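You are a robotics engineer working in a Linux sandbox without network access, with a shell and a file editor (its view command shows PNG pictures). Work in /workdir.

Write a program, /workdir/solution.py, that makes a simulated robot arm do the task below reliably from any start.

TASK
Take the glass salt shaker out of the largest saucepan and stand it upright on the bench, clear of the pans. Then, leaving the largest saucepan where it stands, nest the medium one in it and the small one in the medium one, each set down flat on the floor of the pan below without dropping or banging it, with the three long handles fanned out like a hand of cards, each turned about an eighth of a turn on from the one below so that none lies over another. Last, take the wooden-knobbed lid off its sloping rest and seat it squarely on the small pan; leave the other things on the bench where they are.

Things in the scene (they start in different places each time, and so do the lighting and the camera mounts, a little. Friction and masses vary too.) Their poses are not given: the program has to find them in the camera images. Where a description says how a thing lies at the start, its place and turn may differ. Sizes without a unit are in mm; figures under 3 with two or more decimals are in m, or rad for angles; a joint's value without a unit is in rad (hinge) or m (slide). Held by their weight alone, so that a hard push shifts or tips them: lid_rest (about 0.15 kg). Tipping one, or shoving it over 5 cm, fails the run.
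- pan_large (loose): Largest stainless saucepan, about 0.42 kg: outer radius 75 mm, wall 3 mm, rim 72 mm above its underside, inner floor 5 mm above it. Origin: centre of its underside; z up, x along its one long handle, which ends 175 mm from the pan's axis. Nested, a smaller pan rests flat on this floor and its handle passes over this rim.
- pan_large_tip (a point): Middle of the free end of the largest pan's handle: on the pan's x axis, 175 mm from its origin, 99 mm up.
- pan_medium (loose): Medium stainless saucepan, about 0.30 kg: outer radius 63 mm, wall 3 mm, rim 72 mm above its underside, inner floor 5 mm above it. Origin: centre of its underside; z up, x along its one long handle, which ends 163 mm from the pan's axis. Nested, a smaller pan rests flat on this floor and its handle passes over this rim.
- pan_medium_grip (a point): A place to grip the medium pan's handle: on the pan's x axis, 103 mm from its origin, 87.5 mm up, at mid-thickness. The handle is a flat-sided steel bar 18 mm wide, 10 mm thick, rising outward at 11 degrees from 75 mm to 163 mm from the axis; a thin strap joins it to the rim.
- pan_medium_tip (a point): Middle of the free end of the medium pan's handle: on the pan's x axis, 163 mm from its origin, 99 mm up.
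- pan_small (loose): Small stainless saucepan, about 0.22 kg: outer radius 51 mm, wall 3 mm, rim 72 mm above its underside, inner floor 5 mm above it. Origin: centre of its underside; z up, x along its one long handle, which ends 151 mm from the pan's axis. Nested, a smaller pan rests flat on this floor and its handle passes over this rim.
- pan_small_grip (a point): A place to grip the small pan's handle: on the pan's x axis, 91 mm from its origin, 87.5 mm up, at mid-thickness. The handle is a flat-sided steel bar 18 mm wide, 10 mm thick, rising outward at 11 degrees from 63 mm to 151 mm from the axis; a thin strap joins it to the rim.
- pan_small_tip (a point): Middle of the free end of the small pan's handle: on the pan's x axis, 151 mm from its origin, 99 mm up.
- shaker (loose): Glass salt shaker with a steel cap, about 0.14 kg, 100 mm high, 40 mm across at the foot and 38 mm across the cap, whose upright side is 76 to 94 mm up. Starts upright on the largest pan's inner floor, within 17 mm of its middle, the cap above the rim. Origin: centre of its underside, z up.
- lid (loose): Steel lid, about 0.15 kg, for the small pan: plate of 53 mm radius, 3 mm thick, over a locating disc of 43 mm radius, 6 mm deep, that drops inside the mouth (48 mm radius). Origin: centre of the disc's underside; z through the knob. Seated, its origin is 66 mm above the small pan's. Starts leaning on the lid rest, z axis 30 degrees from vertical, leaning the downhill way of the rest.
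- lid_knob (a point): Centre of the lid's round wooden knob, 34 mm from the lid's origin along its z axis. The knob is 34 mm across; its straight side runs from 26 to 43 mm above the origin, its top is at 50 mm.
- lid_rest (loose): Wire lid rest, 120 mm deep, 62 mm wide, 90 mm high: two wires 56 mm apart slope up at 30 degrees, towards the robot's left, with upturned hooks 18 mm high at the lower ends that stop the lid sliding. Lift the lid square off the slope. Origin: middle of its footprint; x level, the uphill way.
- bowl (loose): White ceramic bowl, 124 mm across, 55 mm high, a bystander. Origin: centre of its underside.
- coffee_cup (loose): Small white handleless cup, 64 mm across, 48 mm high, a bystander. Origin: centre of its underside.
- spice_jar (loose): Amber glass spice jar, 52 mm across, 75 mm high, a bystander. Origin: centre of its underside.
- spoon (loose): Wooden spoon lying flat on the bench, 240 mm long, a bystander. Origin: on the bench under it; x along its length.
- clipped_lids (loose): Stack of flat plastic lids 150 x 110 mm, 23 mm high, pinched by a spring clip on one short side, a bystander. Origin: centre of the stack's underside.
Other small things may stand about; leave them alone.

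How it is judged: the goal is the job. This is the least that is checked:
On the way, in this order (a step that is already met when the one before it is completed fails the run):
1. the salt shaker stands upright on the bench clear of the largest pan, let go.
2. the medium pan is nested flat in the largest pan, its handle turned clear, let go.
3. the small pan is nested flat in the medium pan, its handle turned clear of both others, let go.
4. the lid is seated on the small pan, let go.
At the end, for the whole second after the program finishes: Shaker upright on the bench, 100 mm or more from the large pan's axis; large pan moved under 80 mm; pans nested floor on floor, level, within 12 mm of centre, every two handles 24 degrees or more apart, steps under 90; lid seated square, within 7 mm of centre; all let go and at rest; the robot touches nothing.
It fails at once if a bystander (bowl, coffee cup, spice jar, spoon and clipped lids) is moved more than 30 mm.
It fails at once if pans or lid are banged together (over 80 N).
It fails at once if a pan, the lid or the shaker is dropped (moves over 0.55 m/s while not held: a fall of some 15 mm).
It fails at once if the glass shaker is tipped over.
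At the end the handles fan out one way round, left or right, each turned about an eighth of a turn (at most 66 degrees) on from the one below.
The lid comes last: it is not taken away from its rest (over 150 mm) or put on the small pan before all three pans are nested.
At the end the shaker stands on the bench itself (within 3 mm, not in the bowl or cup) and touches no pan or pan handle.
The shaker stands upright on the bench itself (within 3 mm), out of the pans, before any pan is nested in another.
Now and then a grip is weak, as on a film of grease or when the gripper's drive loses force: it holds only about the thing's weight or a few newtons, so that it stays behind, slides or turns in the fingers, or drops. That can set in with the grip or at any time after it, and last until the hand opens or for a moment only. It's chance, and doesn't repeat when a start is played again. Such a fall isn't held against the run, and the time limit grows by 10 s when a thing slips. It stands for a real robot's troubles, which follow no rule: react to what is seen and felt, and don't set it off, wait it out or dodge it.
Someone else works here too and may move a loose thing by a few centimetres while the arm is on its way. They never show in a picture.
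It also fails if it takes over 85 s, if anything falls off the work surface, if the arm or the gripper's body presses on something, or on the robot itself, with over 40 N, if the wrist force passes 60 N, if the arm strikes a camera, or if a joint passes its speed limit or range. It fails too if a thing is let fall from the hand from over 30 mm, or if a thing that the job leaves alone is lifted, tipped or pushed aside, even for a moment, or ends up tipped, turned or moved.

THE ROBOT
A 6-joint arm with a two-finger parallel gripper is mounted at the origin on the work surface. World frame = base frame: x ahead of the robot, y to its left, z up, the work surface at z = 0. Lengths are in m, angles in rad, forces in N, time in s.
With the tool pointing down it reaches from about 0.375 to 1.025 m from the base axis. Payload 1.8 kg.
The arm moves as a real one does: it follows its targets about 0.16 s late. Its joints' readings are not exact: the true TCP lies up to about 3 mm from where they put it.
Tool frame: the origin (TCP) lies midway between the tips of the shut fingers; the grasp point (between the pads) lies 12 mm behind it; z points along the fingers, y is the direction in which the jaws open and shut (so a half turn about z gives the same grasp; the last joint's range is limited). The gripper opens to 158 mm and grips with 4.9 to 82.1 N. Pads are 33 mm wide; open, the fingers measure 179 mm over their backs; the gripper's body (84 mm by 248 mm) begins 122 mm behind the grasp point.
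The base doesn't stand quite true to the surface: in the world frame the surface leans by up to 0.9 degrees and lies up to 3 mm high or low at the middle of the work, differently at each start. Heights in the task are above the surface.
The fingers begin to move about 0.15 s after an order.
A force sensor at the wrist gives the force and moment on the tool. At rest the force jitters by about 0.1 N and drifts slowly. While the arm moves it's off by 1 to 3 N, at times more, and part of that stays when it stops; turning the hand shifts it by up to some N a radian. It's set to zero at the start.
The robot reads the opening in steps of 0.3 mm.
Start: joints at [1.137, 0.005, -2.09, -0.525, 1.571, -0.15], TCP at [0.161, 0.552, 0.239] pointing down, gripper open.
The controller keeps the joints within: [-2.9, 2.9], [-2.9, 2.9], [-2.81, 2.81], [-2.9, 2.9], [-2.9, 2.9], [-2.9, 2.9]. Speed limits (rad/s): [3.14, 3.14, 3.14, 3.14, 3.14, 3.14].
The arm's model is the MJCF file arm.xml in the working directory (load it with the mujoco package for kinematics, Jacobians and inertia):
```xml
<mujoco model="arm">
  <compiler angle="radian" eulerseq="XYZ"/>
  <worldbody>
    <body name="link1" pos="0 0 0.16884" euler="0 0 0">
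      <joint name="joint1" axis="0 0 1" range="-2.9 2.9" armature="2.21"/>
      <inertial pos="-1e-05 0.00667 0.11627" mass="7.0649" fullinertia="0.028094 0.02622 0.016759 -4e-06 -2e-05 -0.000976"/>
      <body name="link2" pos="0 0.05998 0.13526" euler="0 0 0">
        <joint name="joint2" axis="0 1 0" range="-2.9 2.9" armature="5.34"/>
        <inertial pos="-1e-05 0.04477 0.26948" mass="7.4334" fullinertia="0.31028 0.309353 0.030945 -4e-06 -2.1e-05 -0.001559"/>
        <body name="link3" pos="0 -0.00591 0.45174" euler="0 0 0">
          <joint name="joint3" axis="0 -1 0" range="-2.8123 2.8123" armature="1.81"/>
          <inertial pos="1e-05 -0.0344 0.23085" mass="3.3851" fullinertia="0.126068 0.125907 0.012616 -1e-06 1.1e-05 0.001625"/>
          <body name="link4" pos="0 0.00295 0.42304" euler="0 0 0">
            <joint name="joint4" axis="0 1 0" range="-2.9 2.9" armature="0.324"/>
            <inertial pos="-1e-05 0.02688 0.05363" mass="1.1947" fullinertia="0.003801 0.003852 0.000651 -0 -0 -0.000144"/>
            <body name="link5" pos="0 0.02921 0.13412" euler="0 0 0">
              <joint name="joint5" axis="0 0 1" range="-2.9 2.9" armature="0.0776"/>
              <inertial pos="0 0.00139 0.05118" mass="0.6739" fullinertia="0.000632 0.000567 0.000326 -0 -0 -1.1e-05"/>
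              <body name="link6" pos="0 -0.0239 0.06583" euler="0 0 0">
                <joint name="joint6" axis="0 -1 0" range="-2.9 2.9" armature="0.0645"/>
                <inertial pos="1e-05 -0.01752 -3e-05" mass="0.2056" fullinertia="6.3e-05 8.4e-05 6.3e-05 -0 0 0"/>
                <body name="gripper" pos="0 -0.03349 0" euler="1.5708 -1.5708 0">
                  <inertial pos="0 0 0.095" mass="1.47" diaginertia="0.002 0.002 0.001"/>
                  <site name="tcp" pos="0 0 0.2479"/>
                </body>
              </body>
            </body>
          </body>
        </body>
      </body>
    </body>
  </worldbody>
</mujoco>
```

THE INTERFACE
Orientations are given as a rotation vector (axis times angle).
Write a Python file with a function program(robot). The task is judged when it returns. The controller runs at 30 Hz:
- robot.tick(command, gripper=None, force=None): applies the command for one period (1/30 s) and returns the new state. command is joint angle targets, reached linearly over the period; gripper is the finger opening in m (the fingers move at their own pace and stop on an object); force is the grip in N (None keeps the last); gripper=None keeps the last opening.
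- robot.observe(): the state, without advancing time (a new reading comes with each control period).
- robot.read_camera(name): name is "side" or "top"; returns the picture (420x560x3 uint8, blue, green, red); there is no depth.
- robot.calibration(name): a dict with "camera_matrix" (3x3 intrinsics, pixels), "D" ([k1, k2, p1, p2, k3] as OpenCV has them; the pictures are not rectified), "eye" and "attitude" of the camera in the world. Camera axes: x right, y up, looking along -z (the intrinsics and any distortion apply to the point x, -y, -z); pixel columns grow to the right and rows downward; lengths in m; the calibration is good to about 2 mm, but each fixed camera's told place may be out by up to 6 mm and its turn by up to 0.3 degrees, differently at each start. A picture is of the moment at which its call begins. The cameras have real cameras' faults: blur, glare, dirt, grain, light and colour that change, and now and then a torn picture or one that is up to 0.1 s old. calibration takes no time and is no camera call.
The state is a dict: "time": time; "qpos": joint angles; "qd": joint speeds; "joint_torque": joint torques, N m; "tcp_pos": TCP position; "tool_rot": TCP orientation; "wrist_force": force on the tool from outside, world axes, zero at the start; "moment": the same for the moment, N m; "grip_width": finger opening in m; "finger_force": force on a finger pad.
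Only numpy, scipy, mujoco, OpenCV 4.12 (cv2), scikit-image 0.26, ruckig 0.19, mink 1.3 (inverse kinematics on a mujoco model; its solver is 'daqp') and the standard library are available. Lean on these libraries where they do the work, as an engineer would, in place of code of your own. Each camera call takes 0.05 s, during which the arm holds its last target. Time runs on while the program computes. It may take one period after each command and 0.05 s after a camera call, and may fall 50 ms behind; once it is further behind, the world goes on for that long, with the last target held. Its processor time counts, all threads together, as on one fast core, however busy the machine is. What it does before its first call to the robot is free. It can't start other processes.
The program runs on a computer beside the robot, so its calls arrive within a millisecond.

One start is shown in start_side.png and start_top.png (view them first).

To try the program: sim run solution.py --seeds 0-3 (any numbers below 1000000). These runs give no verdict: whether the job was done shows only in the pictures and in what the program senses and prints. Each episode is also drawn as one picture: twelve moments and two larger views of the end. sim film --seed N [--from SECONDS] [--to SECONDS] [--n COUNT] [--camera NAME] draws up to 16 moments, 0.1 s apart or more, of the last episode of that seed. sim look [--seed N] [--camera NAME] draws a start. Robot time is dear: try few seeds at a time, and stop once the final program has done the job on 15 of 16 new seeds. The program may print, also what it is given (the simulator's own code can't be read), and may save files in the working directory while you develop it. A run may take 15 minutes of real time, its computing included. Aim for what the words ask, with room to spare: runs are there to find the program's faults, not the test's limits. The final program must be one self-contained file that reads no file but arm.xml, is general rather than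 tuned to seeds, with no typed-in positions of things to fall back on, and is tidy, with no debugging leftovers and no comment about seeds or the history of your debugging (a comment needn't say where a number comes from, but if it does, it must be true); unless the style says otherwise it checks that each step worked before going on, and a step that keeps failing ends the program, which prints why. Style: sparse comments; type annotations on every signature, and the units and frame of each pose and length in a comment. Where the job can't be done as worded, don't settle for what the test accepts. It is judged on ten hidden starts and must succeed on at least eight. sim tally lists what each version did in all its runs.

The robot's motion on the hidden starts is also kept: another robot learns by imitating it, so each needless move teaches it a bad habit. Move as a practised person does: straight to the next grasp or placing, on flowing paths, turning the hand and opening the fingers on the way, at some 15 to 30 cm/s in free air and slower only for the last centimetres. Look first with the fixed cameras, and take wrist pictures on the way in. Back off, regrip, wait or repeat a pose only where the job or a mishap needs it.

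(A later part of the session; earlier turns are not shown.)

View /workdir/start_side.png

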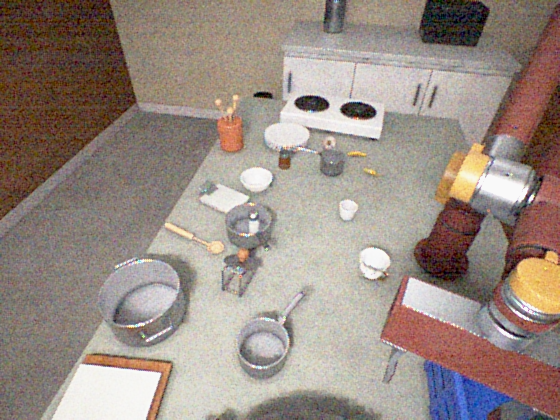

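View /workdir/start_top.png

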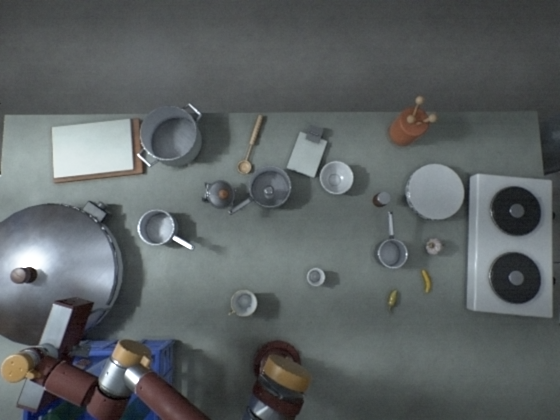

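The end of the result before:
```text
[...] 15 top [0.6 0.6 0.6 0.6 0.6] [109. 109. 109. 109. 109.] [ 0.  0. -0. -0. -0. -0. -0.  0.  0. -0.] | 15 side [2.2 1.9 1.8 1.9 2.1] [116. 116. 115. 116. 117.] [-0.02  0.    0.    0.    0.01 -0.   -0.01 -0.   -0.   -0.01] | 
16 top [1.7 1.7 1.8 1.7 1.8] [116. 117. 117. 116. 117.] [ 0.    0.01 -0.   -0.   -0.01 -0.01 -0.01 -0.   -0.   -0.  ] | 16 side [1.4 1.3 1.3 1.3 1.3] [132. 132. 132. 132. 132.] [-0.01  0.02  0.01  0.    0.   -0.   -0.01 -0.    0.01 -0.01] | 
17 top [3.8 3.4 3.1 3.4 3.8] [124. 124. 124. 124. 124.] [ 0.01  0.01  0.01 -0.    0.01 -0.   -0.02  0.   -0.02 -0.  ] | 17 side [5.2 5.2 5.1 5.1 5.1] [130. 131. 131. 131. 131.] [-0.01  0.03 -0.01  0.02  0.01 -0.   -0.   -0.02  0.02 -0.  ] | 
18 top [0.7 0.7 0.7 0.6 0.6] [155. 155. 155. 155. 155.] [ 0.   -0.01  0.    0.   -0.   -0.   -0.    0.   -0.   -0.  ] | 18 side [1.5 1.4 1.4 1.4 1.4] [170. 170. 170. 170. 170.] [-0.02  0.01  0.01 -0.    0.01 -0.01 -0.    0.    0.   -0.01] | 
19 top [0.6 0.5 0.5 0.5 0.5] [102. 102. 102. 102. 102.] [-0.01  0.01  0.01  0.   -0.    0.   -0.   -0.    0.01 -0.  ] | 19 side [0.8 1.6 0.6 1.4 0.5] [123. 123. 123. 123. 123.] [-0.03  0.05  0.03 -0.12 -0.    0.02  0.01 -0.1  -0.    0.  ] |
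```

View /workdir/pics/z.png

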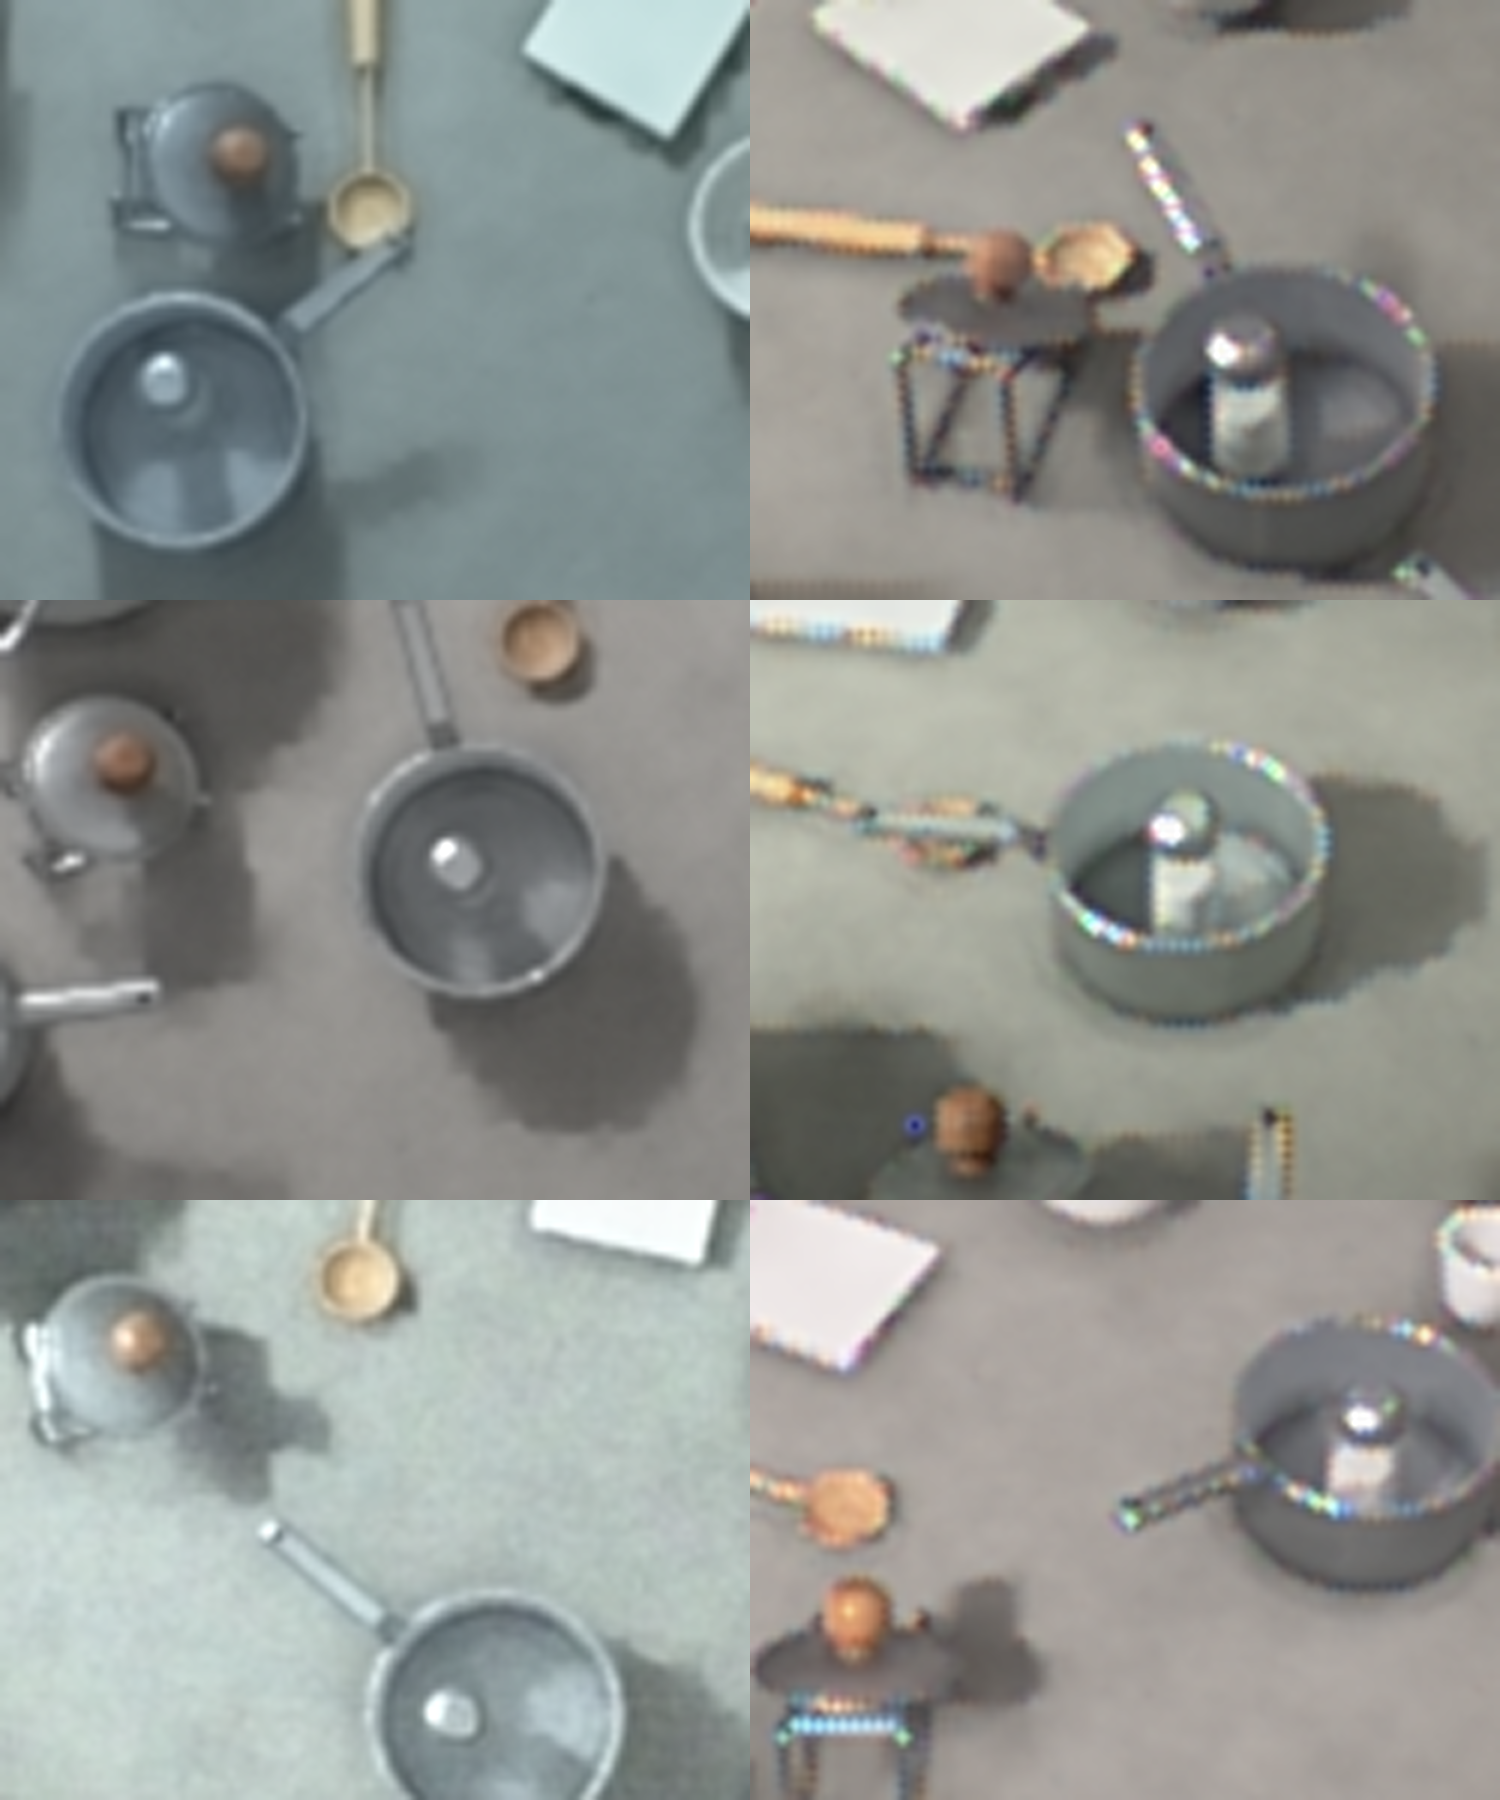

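```bash
cd /workdir; cat > dev/mv.py <<'E'
import numpy as np, pickle, mujoco
from scipy.spatial.transform import Rotation as Rot
m=mujoco.MjModel.from_xml_path('arm.xml'); d=mujoco.MjData(m)
def fk(q):
    d.qpos[:]=q; mujoco.mj_kinematics(m,d); mujoco.mj_comPos(m,d); return d.site_xpos[0].copy(), d.site_xmat[0].reshape(3,3).copy()
def ik(p,R,q):
    J=np.zeros((6,6))
    for _ in range(4):
        a,B=fk(q); mujoco.mj_jacSite(m,d,J[:3],J[3:],0)
        q=q+np.linalg.solve(J,np.r_[p-a,Rot.from_matrix(R@B.T).as_rotvec()])
    return q
def program(robot):
    s=robot.observe(); q=s['qpos'].copy(); log=[]; pics=[]
    p,R=fk(q); x=np.r_[p,np.arctan2(R[1,0],R[0,0])]; print(x,R)
    def rot(y): return Rot.from_euler('z',y).as_matrix()@np.diag([1,-1,-1.])
    for tgt,T,g in [((.62,0,.2,0),2.5,.06),((.62,0,.17,1.57),1.5,.06),((.55,-.35,.17,-1.5),2.5,.02),((.55,.35,.17,.7),3,0.0),((.55,.35,.2,.7),1,0.1)]:
        tgt=np.array(tgt); n=int(T*30)
        for i in range(n+24):
            u=min(1,(i+1)/n); u=u**3*(10-15*u+6*u*u); y=x+(tgt-x)*u
            q=ik(y[:3],rot(y[3]),q); s=robot.tick(q,g,30); log.append((y,q,s))
        x=tgt
        pics.append((s,robot.read_camera('top'),robot.read_camera('side')))
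    pickle.dump((log,pics,{c:robot.calibration(c) for c in('top','side')}),open('data/mv.pkl','wb'))
E
sim run dev/mv.py --seeds 3; cat > dev/mva.py <<'E'
import pickle,numpy as np,cv2
np.set_printoptions(precision=3,suppress=True,linewidth=200)
log,pics,cal=pickle.load(open('data/mv.pkl','rb'))
for y,q,s in log[::6]: print('%.2f'%s['time'],y,np.round((s['tcp_pos']-y[:3])*1e3,1),np.round((s['qpos']-q)*1e3,1),np.round(s['wrist_force'],1),np.round(s['moment'],2),'%.4f %.1f'%(s['grip_width'],s['finger_force']))
cv2.imwrite('pics/z.png',np.vstack([np.hstack([cv2.resize(a,None,fx=1.4,fy=1.4),cv2.resize(b,None,fx=1.4,fy=1.4)]) for s,a,b in pics[:4]]))
E
python dev/mva.py; python -c "import matplotlib"
```

View /workdir/pics/z.png

```text
seed 3: ran (16.3 s)
  peaks (forces smoothed over 0.04 s; joint_speed as a share of its limit): {'wrist_N': 2.02, 'joint_speed': 0.61}; upsets: ['pan_medium was moved 25 mm at 6.8 s']
  printed:
    [0.16016983 0.55002035 0.23704891 1.28685554] [[ 2.80134226e-01  9.59956551e-01 -2.86982611e-03]
     [ 9.59936374e-01 -2.80147178e-01 -6.30212311e-03]
     [-6.85373805e-03 -9.89410092e-04 -9.99976023e-01]]
seed 3 drawn, picture: /workdir/pics/film_21_3.png
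1 run
0.03 [0.16  0.55  0.237 1.287] [0.1 0.  0. ] [-0.   2.9  6.8 10.7 -0.1  0. ] [ 0.3 -0.   0. ] [-0.   -0.01 -0.  ] 0.1579 0.0
0.23 [0.163 0.546 0.237 1.278] [-2.7  5.   2.6] [ 8.1  5.6 12.7  7.2  0.  -0.9] [0.1 0.6 0.3] [ 0.04 -0.   -0.  ] 0.1438 0.0
0.43 [0.178 0.528 0.236 1.236] [-13.5  15.    1.5] [33.5 21.4 25.4  4.9  0.4 -4.1] [-0.8  1.  -0.8] [ 0.05  0.07 -0.  ] 0.0858 0.0
0.63 [0.209 0.491 0.233 1.149] [-24.9  29.4   2.3] [67.5 39.6 42.9  3.4  0.5 -2.3] [-0.5  0.8  1.4] [0.06 0.07 0.  ] 0.0604 0.0
0.83 [0.257 0.435 0.229 1.017] [-36.8  44.4   3.7] [110.1  48.8  51.2   1.8   0.6   6.4] [-0.6  3.4 -2. ] [ 0.07  0.07 -0.01] 0.0599 0.0
1.03 [0.317 0.363 0.224 0.848] [-46.3  56.5   5. ] [150.9  36.3  40.9   3.1   0.4  21.9] [-1.2  1.9 -1.8] [0.04 0.06 0.  ] 0.0599 0.0
1.23 [0.384 0.282 0.219 0.66 ] [-51.5  63.7   5.8] [172.5  -2.   13.   12.2   0.2  27.7] [-1.1  0.9  0.8] [ 0.02  0.03 -0.  ] 0.0599 0.0
1.43 [0.452 0.2   0.214 0.469] [-51.6  64.9   8.3] [162.1 -53.8 -23.7  21.1   0.6  16.7] [2.3 1.5 3.7] [ 0.12 -0.08 -0.  ] 0.0599 0.0
1.63 [0.514 0.127 0.209 0.296] [-49.9  57.9   5. ] [127.  -81.3 -58.2  21.   -0.2  -3.5] [-0.4 -2.3  0.9] [-0.05 -0.05 -0.01] 0.0599 0.0
1.83 [0.564 0.067 0.205 0.157] [-40.7  46.4   4.3] [ 85.9 -80.2 -68.2  10.8  -0.3 -21.1] [ 0.6 -3.9  0.5] [-0.08 -0.07 -0.01] 0.0599 0.0
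2.03 [0.598 0.027 0.202 0.062] [-28.7  31.1   3. ] [ 50.  -60.6 -58.2   2.2  -0.4 -22.2] [-1.  -1.1  0.6] [-0.1  -0.08 -0.  ] 0.0599 0.0
2.23 [0.615 0.006 0.2   0.013] [-15.9  15.6   1.6] [ 22.7 -34.2 -35.3  -0.8  -0.3 -13.9] [ 1.2 -2.3  0.3] [-0.11 -0.06 -0.02] 0.0599 0.0
2.43 [0.62 0.   0.2  0.  ] [-4.3  4.2  0.6] [  5.9  -9.8 -10.5  -1.6  -0.2  -4.2] [ 0.6 -1.9  0.6] [-0.08 -0.06 -0.01] 0.0599 0.0
2.63 [0.62 0.   0.2  0.  ] [-0.3  0.7  0.2] [ 1.1 -1.5 -1.8 -1.6  0.1 -0.4] [ 0.4 -0.9 -0.4] [-0.04 -0.02 -0.01] 0.0599 0.0
2.83 [0.62 0.   0.2  0.  ] [0.2 0.5 0.4] [ 0.8 -0.6 -0.6 -1.6  0.1 -0. ] [-0.  -0.9 -0.2] [-0.02 -0.   -0.02] 0.0599 0.0
3.03 [0.62 0.   0.2  0.  ] [0.4 0.2 0.3] [ 0.3 -0.2 -0.2 -1.6  0.1 -0. ] [ 0.  -1.1 -0.3] [-0.03 -0.02 -0.01] 0.0599 0.0
3.23 [0.62 0.   0.2  0.  ] [0.5 0.  0.3] [ 0.1 -0.  -0.1 -1.6  0.1 -0. ] [ 0.  -1.1 -0.3] [-0.02 -0.01 -0.01] 0.0599 0.0
3.53 [0.62 0.   0.2  0.01] [ 0.5 -0.   0.5] [-0.  -0.3  0.2 -1.1  0.1  9.6] [ 0.1 -1.1 -0.2] [-0.02 -0.   -0.  ] 0.0599 0.0
3.73 [0.62  0.    0.198 0.12 ] [ 0.4 -0.   2.2] [-0.  -2.6  2.7  4.4  0.1 89.6] [ 0.1 -1.1  0.4] [-0.02  0.   -0.02] 0.0599 0.0
3.93 [0.62  0.    0.193 0.383] [0.  0.  4.7] [ -0.   -5.9   8.5  17.5   0.1 203.9] [ 0.4 -0.1  0.8] [-0.03 -0.01 -0.02] 0.0599 0.0
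4.13 [0.62  0.    0.186 0.752] [ 1.5 -0.1  7.8] [  0.   -8.4  13.3  22.6   0.2 284.3] [ 1.1 -0.6 -0.6] [-0.01 -0.03 -0.02] 0.0599 0.0
4.33 [0.62  0.    0.178 1.131] [ 1.2 -0.1  7.5] [ -0.   -8.5  12.9  23.3   0.2 291.3] [ 0.1 -1.8 -1.2] [-0.01 -0.01 -0.  ] 0.0599 0.0
4.53 [0.62  0.    0.173 1.417] [ 1.2 -0.1  5.9] [ -0.   -6.3  11.3  19.8   0.2 221.2] [-0.6  0.9 -0.8] [-0.01 -0.01 -0.01] 0.0599 0.0
4.73 [0.62  0.    0.17  1.552] [ 1.2 -0.1  3.6] [ -0.   -2.8   9.   14.1   0.2 107.5] [ 0.2  0.3 -0.7] [ 0.   -0.01  0.01] 0.0599 0.0
4.93 [0.62 0.   0.17 1.57] [ 1.3 -0.1  2. ] [-0.  -0.1  7.3  9.5  0.2 20.4] [-0.3  0.1 -0.7] [-0.01  0.01  0.  ] 0.0599 0.0
5.13 [0.62 0.   0.17 1.57] [ 0.6 -0.   0.8] [-0.   0.1  3.1  3.7  0.2  2.2] [ 0.1 -0.  -0.3] [0.01 0.02 0.  ] 0.0599 0.0
5.33 [0.62 0.   0.17 1.57] [0.2 0.  0.2] [-0.   0.1  1.   1.3  0.2  0.4] [-0.   0.2 -0.2] [-0.   -0.    0.01] 0.0599 0.0
5.53 [0.62 0.   0.17 1.57] [0. 0. 0.] [-0.   0.1  0.3  0.5  0.2  0.1] [-0.1  0.2 -0.3] [-0.01 -0.    0.  ] 0.0599 0.0
5.83 [ 0.62 -0.    0.17  1.57] [-0.  0. -0.] [-0.   0.1  0.1  0.1  0.2 -0. ] [-0.   0.  -0.3] [-0.01  0.01 -0.01] 0.0599 0.0
6.03 [ 0.62  -0.002  0.17   1.548] [ 0.4  2.5 -0.1] [  4.    1.    1.1   0.2   0.4 -17.5] [-0.2  0.5 -0.1] [0.04 0.01 0.  ] 0.0458 0.0
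6.23 [ 0.617 -0.014  0.17   1.449] [ 1.6  9.4 -1.1] [ 15.4   5.1   4.2   0.8   0.5 -64.3] [-1.   0.5 -0. ] [0.06 0.   0.01] 0.0204 0.0
6.43 [ 0.613 -0.037  0.17   1.241] [ 2.8 19.  -3.7] [  31.3   11.5    6.9    1.8    0.4 -130.8] [ 0.4  0.4 -1.4] [ 0.05 -0.    0.  ] 0.0199 0.0
6.63 [ 0.605 -0.073  0.17   0.926] [ 5.  28.6 -3.6] [  47.6   11.8    7.3    1.5    0.5 -197.7] [1.2 2.  0.4] [ 0.05 -0.02  0.  ] 0.0199 0.0
6.83 [ 0.596 -0.119  0.17   0.524] [ 6.6 36.2 -3.5] [  60.4    8.3    3.1    0.7    0.4 -251.3] [-0.1  0.6 -1.3] [ 0.03 -0.02  0.  ] 0.0199 0.0
7.03 [ 0.586 -0.171  0.17   0.073] [ 7.5 40.4 -3.5] [  66.6    1.9   -4.8   -1.     0.3 -282.7] [ 1.4 -1.6 -0.7] [-0.01 -0.06 -0.01] 0.0199 0.0
7.23 [ 0.576 -0.222  0.17  -0.381] [ 5.3 41.8 -3.2] [  65.1  -10.5  -20.    -4.2    0.1 -287.1] [ 0.9 -1.3 -1. ] [-0.    0.05 -0.02] 0.0199 0.0
7.43 [ 0.566 -0.269  0.17  -0.794] [ 5.8 37.4 -1.7] [  56.6  -16.2  -26.1   -9.8    0.1 -263.3] [ 0.6 -1.2 -1.2] [-0.06 -0.02 -0.02] 0.0199 0.0
7.63 [ 0.559 -0.307  0.17  -1.126] [ 5.2 29.5 -1. ] [  43.2  -16.7  -27.1  -14.1   -0.1 -214.3] [-0.2 -0.7 -0.2] [-0.09  0.01 -0.01] 0.0199 0.0
7.83 [ 0.553 -0.333  0.17  -1.352] [ 3.  20.1 -1.4] [  27.9  -13.   -23.2  -13.2   -0.1 -148. ] [-0.5 -3.6  0.3] [-0.09  0.02 -0.01] 0.0199 0.0
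8.03 [ 0.551 -0.346  0.17  -1.468] [ 0.9 10.4 -1.5] [ 13.5  -7.2 -16.1 -11.5  -0.1 -77.9] [-1.2 -2.4 -0.1] [-0.09  0.02 -0.01] 0.0199 0.0
8.23 [ 0.55  -0.35   0.17  -1.499] [-0.7  3.1 -1.7] [  3.   -2.2  -9.3  -9.2  -0.1 -23. ] [-1.5 -1.3 -0. ] [-0.06  0.02 -0.02] 0.0199 0.0
8.43 [ 0.55 -0.35  0.17 -1.5 ] [-0.3  0.5 -0.6] [ 0.2 -0.4 -3.  -3.6  0.1 -2.5] [-0.7 -1.7  0.1] [-0.06 -0.   -0.  ] 0.0199 0.0
8.63 [ 0.55 -0.35  0.17 -1.5 ] [-0.   0.2 -0.2] [ 0.2 -0.2 -1.  -1.3  0.1 -0.3] [-1.  -1.2 -0.5] [-0.04  0.02 -0.01] 0.0199 0.0
8.83 [ 0.55 -0.35  0.17 -1.5 ] [ 0.1  0.2 -0. ] [ 0.2 -0.  -0.3 -0.5  0.1 -0.1] [-1.  -1.3 -0.2] [-0.02  0.01 -0.  ] 0.0199 0.0
9.03 [ 0.55 -0.35  0.17 -1.5 ] [ 0.1  0.2 -0. ] [ 0.2 -0.  -0.1 -0.2  0.1 -0. ] [-0.9 -1.2 -0.5] [-0.03  0.02 -0.  ] 0.0199 0.0
9.33 [ 0.55  -0.349  0.17  -1.498] [ 0.  -0.5 -0. ] [-0.5  0.6  0.8  0.2 -0.3  1.1] [-1.  -1.4 -0.3] [-0.03 -0.   -0.01] 0.0199 0.0
9.53 [ 0.55  -0.342  0.17  -1.475] [ 0. -8.  0.] [-9.4  8.2 11.   2.8 -0.3 14.8] [-1.1 -1.3 -0. ] [-0.04  0.01 -0.02] 0.0008 0.0
9.73 [ 0.55  -0.32   0.17  -1.407] [ -2.2 -20.5  -2.2] [-27.1  21.6  25.7   9.9  -0.4  33. ] [-0.5 -2.6 -0.3] [-0.1  -0.01 -0.01] 0.0006 0.0
9.93 [ 0.55  -0.282  0.17  -1.285] [ -1.3 -31.5  -0.9] [-42.   29.3  37.2  11.5  -0.5  55.4] [-1.4 -3.   0.6] [-0.12 -0.01 -0.02] 0.0006 0.0
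10.13 [ 0.55  -0.225  0.17  -1.108] [ -0.7 -44.2  -0.3] [-62.8  35.9  45.   11.8  -0.6  75.5] [-1.4 -1.5 -0.2] [-0.1  -0.01 -0.01] 0.0006 0.0
10.33 [ 0.55  -0.154  0.17  -0.884] [ -0.3 -55.6   0.2] [-86.5  35.4  43.1   9.6  -0.6  88. ] [-1.6 -3.8  0.1] [-0.09 -0.   -0.01] 0.0006 0.0
10.53 [ 0.55  -0.072  0.17  -0.627] [  0.1 -63.8   0.5] [-108.2   24.5   29.8    6.4   -0.5   92.1] [-0.8 -1.9  0.7] [-0.08 -0.   -0.  ] 0.0006 0.0
10.73 [ 0.55   0.015  0.17  -0.354] [  0.4 -67.7   0.8] [-121.7    4.6    8.     4.    -0.4   90.8] [ 1.6 -0.8 -1.9] [-0.05 -0.01 -0.02] 0.0006 0.0
10.93 [ 0.55   0.1    0.17  -0.084] [ -0.3 -67.    1. ] [-122.1  -19.5  -18.2    1.5   -0.3   87.8] [ 0.6 -2.   0.9] [-0.04 -0.09 -0.01] 0.0006 0.0
11.13 [0.55  0.179 0.17  0.164] [ -1.7 -61.6   1.7] [-108.5  -40.4  -42.    -3.9   -0.    83.8] [ 0.6 -0.2 -1.8] [ 0.02 -0.02 -0.01] 0.0006 0.0
11.33 [0.55  0.246 0.17  0.373] [ -0. -52.   3.] [-86.2 -46.2 -51.2 -13.2   0.   75.9] [-0.8 -0.2  0.5] [ 0.04 -0.01 -0.  ] 0.0006 0.0
11.53 [0.55  0.297 0.17  0.532] [ -0.4 -39.5   2.8] [-61.1 -42.  -49.1 -14.6   0.1  61.8] [-0.8  0.9  0.1] [ 0.05  0.02 -0.01] 0.0006 0.0
11.73 [0.55  0.329 0.17  0.635] [ -0.7 -25.6   2.5] [-37.3 -31.7 -38.1 -13.3   0.1  42.5] [ 0.8  1.  -1.1] [ 0.05 -0.01  0.01] 0.0006 0.0
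11.93 [0.55  0.346 0.17  0.687] [ -0.5 -12.7   1.4] [-17.7 -16.7 -20.2  -7.1  -0.   21.7] [ 1.6  0.5 -0. ] [ 0.05 -0.   -0.01] 0.0006 0.0
12.13 [0.55 0.35 0.17 0.7 ] [-0.2 -3.5  0.1] [-4.8 -4.3 -5.9 -2.3 -0.1  6. ] [0.8 0.1 0.1] [ 0.04 -0.01 -0.  ] 0.0006 0.0
12.33 [0.55 0.35 0.17 0.7 ] [ 0.  -0.7 -0.1] [-0.8 -0.5 -1.  -0.5 -0.3  0.5] [ 0.3 -0.6 -0.2] [-0.01  0.    0.  ] 0.0006 0.0
12.53 [0.55 0.35 0.17 0.7 ] [ 0.1 -0.4  0. ] [-0.5 -0.2 -0.3 -0.2 -0.4 -0. ] [ 0.1 -0.6 -0.2] [-0.02  0.01  0.  ] 0.0006 0.0
12.73 [0.55 0.35 0.17 0.7 ] [ 0.1 -0.2  0. ] [-0.2 -0.1 -0.1 -0.1 -0.4 -0. ] [ 0.2 -0.5 -0.3] [-0.01 -0.01 -0.01] 0.0006 0.0
12.93 [0.55 0.35 0.17 0.7 ] [ 0.1 -0.1 -0. ] [-0.  -0.  -0.  -0.  -0.4 -0. ] [ 0.2 -0.5 -0.3] [-0.02  0.   -0.02] 0.0006 0.0
13.23 [0.55  0.35  0.171 0.7  ] [ 0.  -0.1 -0.6] [ 0.   0.9 -0.6 -1.4 -0.4 -0. ] [ 0.1 -0.6 -0.3] [-0.01 -0.01 -0.  ] 0.0006 0.0
13.43 [0.55  0.35  0.176 0.7  ] [-0.3 -0.3 -6.3] [  0.    9.5  -4.6 -11.3  -0.4  -0. ] [ 0.3 -0.6 -0.3] [-0.02 -0.02 -0.01] 0.0428 0.0
13.63 [0.55  0.35  0.187 0.7  ] [ -0.9  -0.4 -11.4] [  0.1  16.3  -8.9 -19.5  -0.3  -0. ] [-0.  -0.7 -0.9] [ 0.01 -0.01  0.  ] 0.0955 0.0
13.83 [0.55  0.35  0.196 0.7  ] [ 0.2  0.  -7.3] [  0.1  10.7  -7.3 -17.7  -0.3  -0. ] [ 0.6 -0.5  0.1] [-0.01  0.   -0.01] 0.0999 0.0
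14.03 [0.55 0.35 0.2  0.7 ] [ 0.2  0.  -2.2] [ 0.1  3.2 -2.7 -6.7 -0.3 -0. ] [-0.4  0.   0.3] [-0.01 -0.   -0.01] 0.0999 0.0
14.23 [0.55 0.35 0.2  0.7 ] [-0.1 -0.1 -0.3] [-0.   0.3 -0.4 -0.5 -0.2 -0. ] [ 0.2 -0.5 -0.3] [-0.03 -0.01 -0.01] 0.0999 0.0
14.43 [0.55 0.35 0.2  0.7 ] [-0.1 -0.1 -0.3] [-0.   0.3 -0.2  0.1  0.  -0. ] [ 0.4 -0.3 -0.3] [-0.03 -0.   -0.01] 0.0999 0.0
14.63 [0.55 0.35 0.2  0.7 ] [-0.1 -0.  -0.2] [ 0.   0.3 -0.1  0.1  0.  -0. ] [ 0.1 -0.4 -0.3] [-0.01 -0.   -0.01] 0.0999 0.0
14.83 [0.55 0.35 0.2  0.7 ] [-0.1  0.  -0.2] [ 0.   0.3 -0.   0.1  0.1 -0. ] [-0.1 -0.4 -0.3] [-0.01  0.    0.01] 0.0999 0.0
Traceback (most recent call last):
  File "<string>", line 1, in <module>
    import matplotlib
ModuleNotFoundError: No module named 'matplotlib'
```

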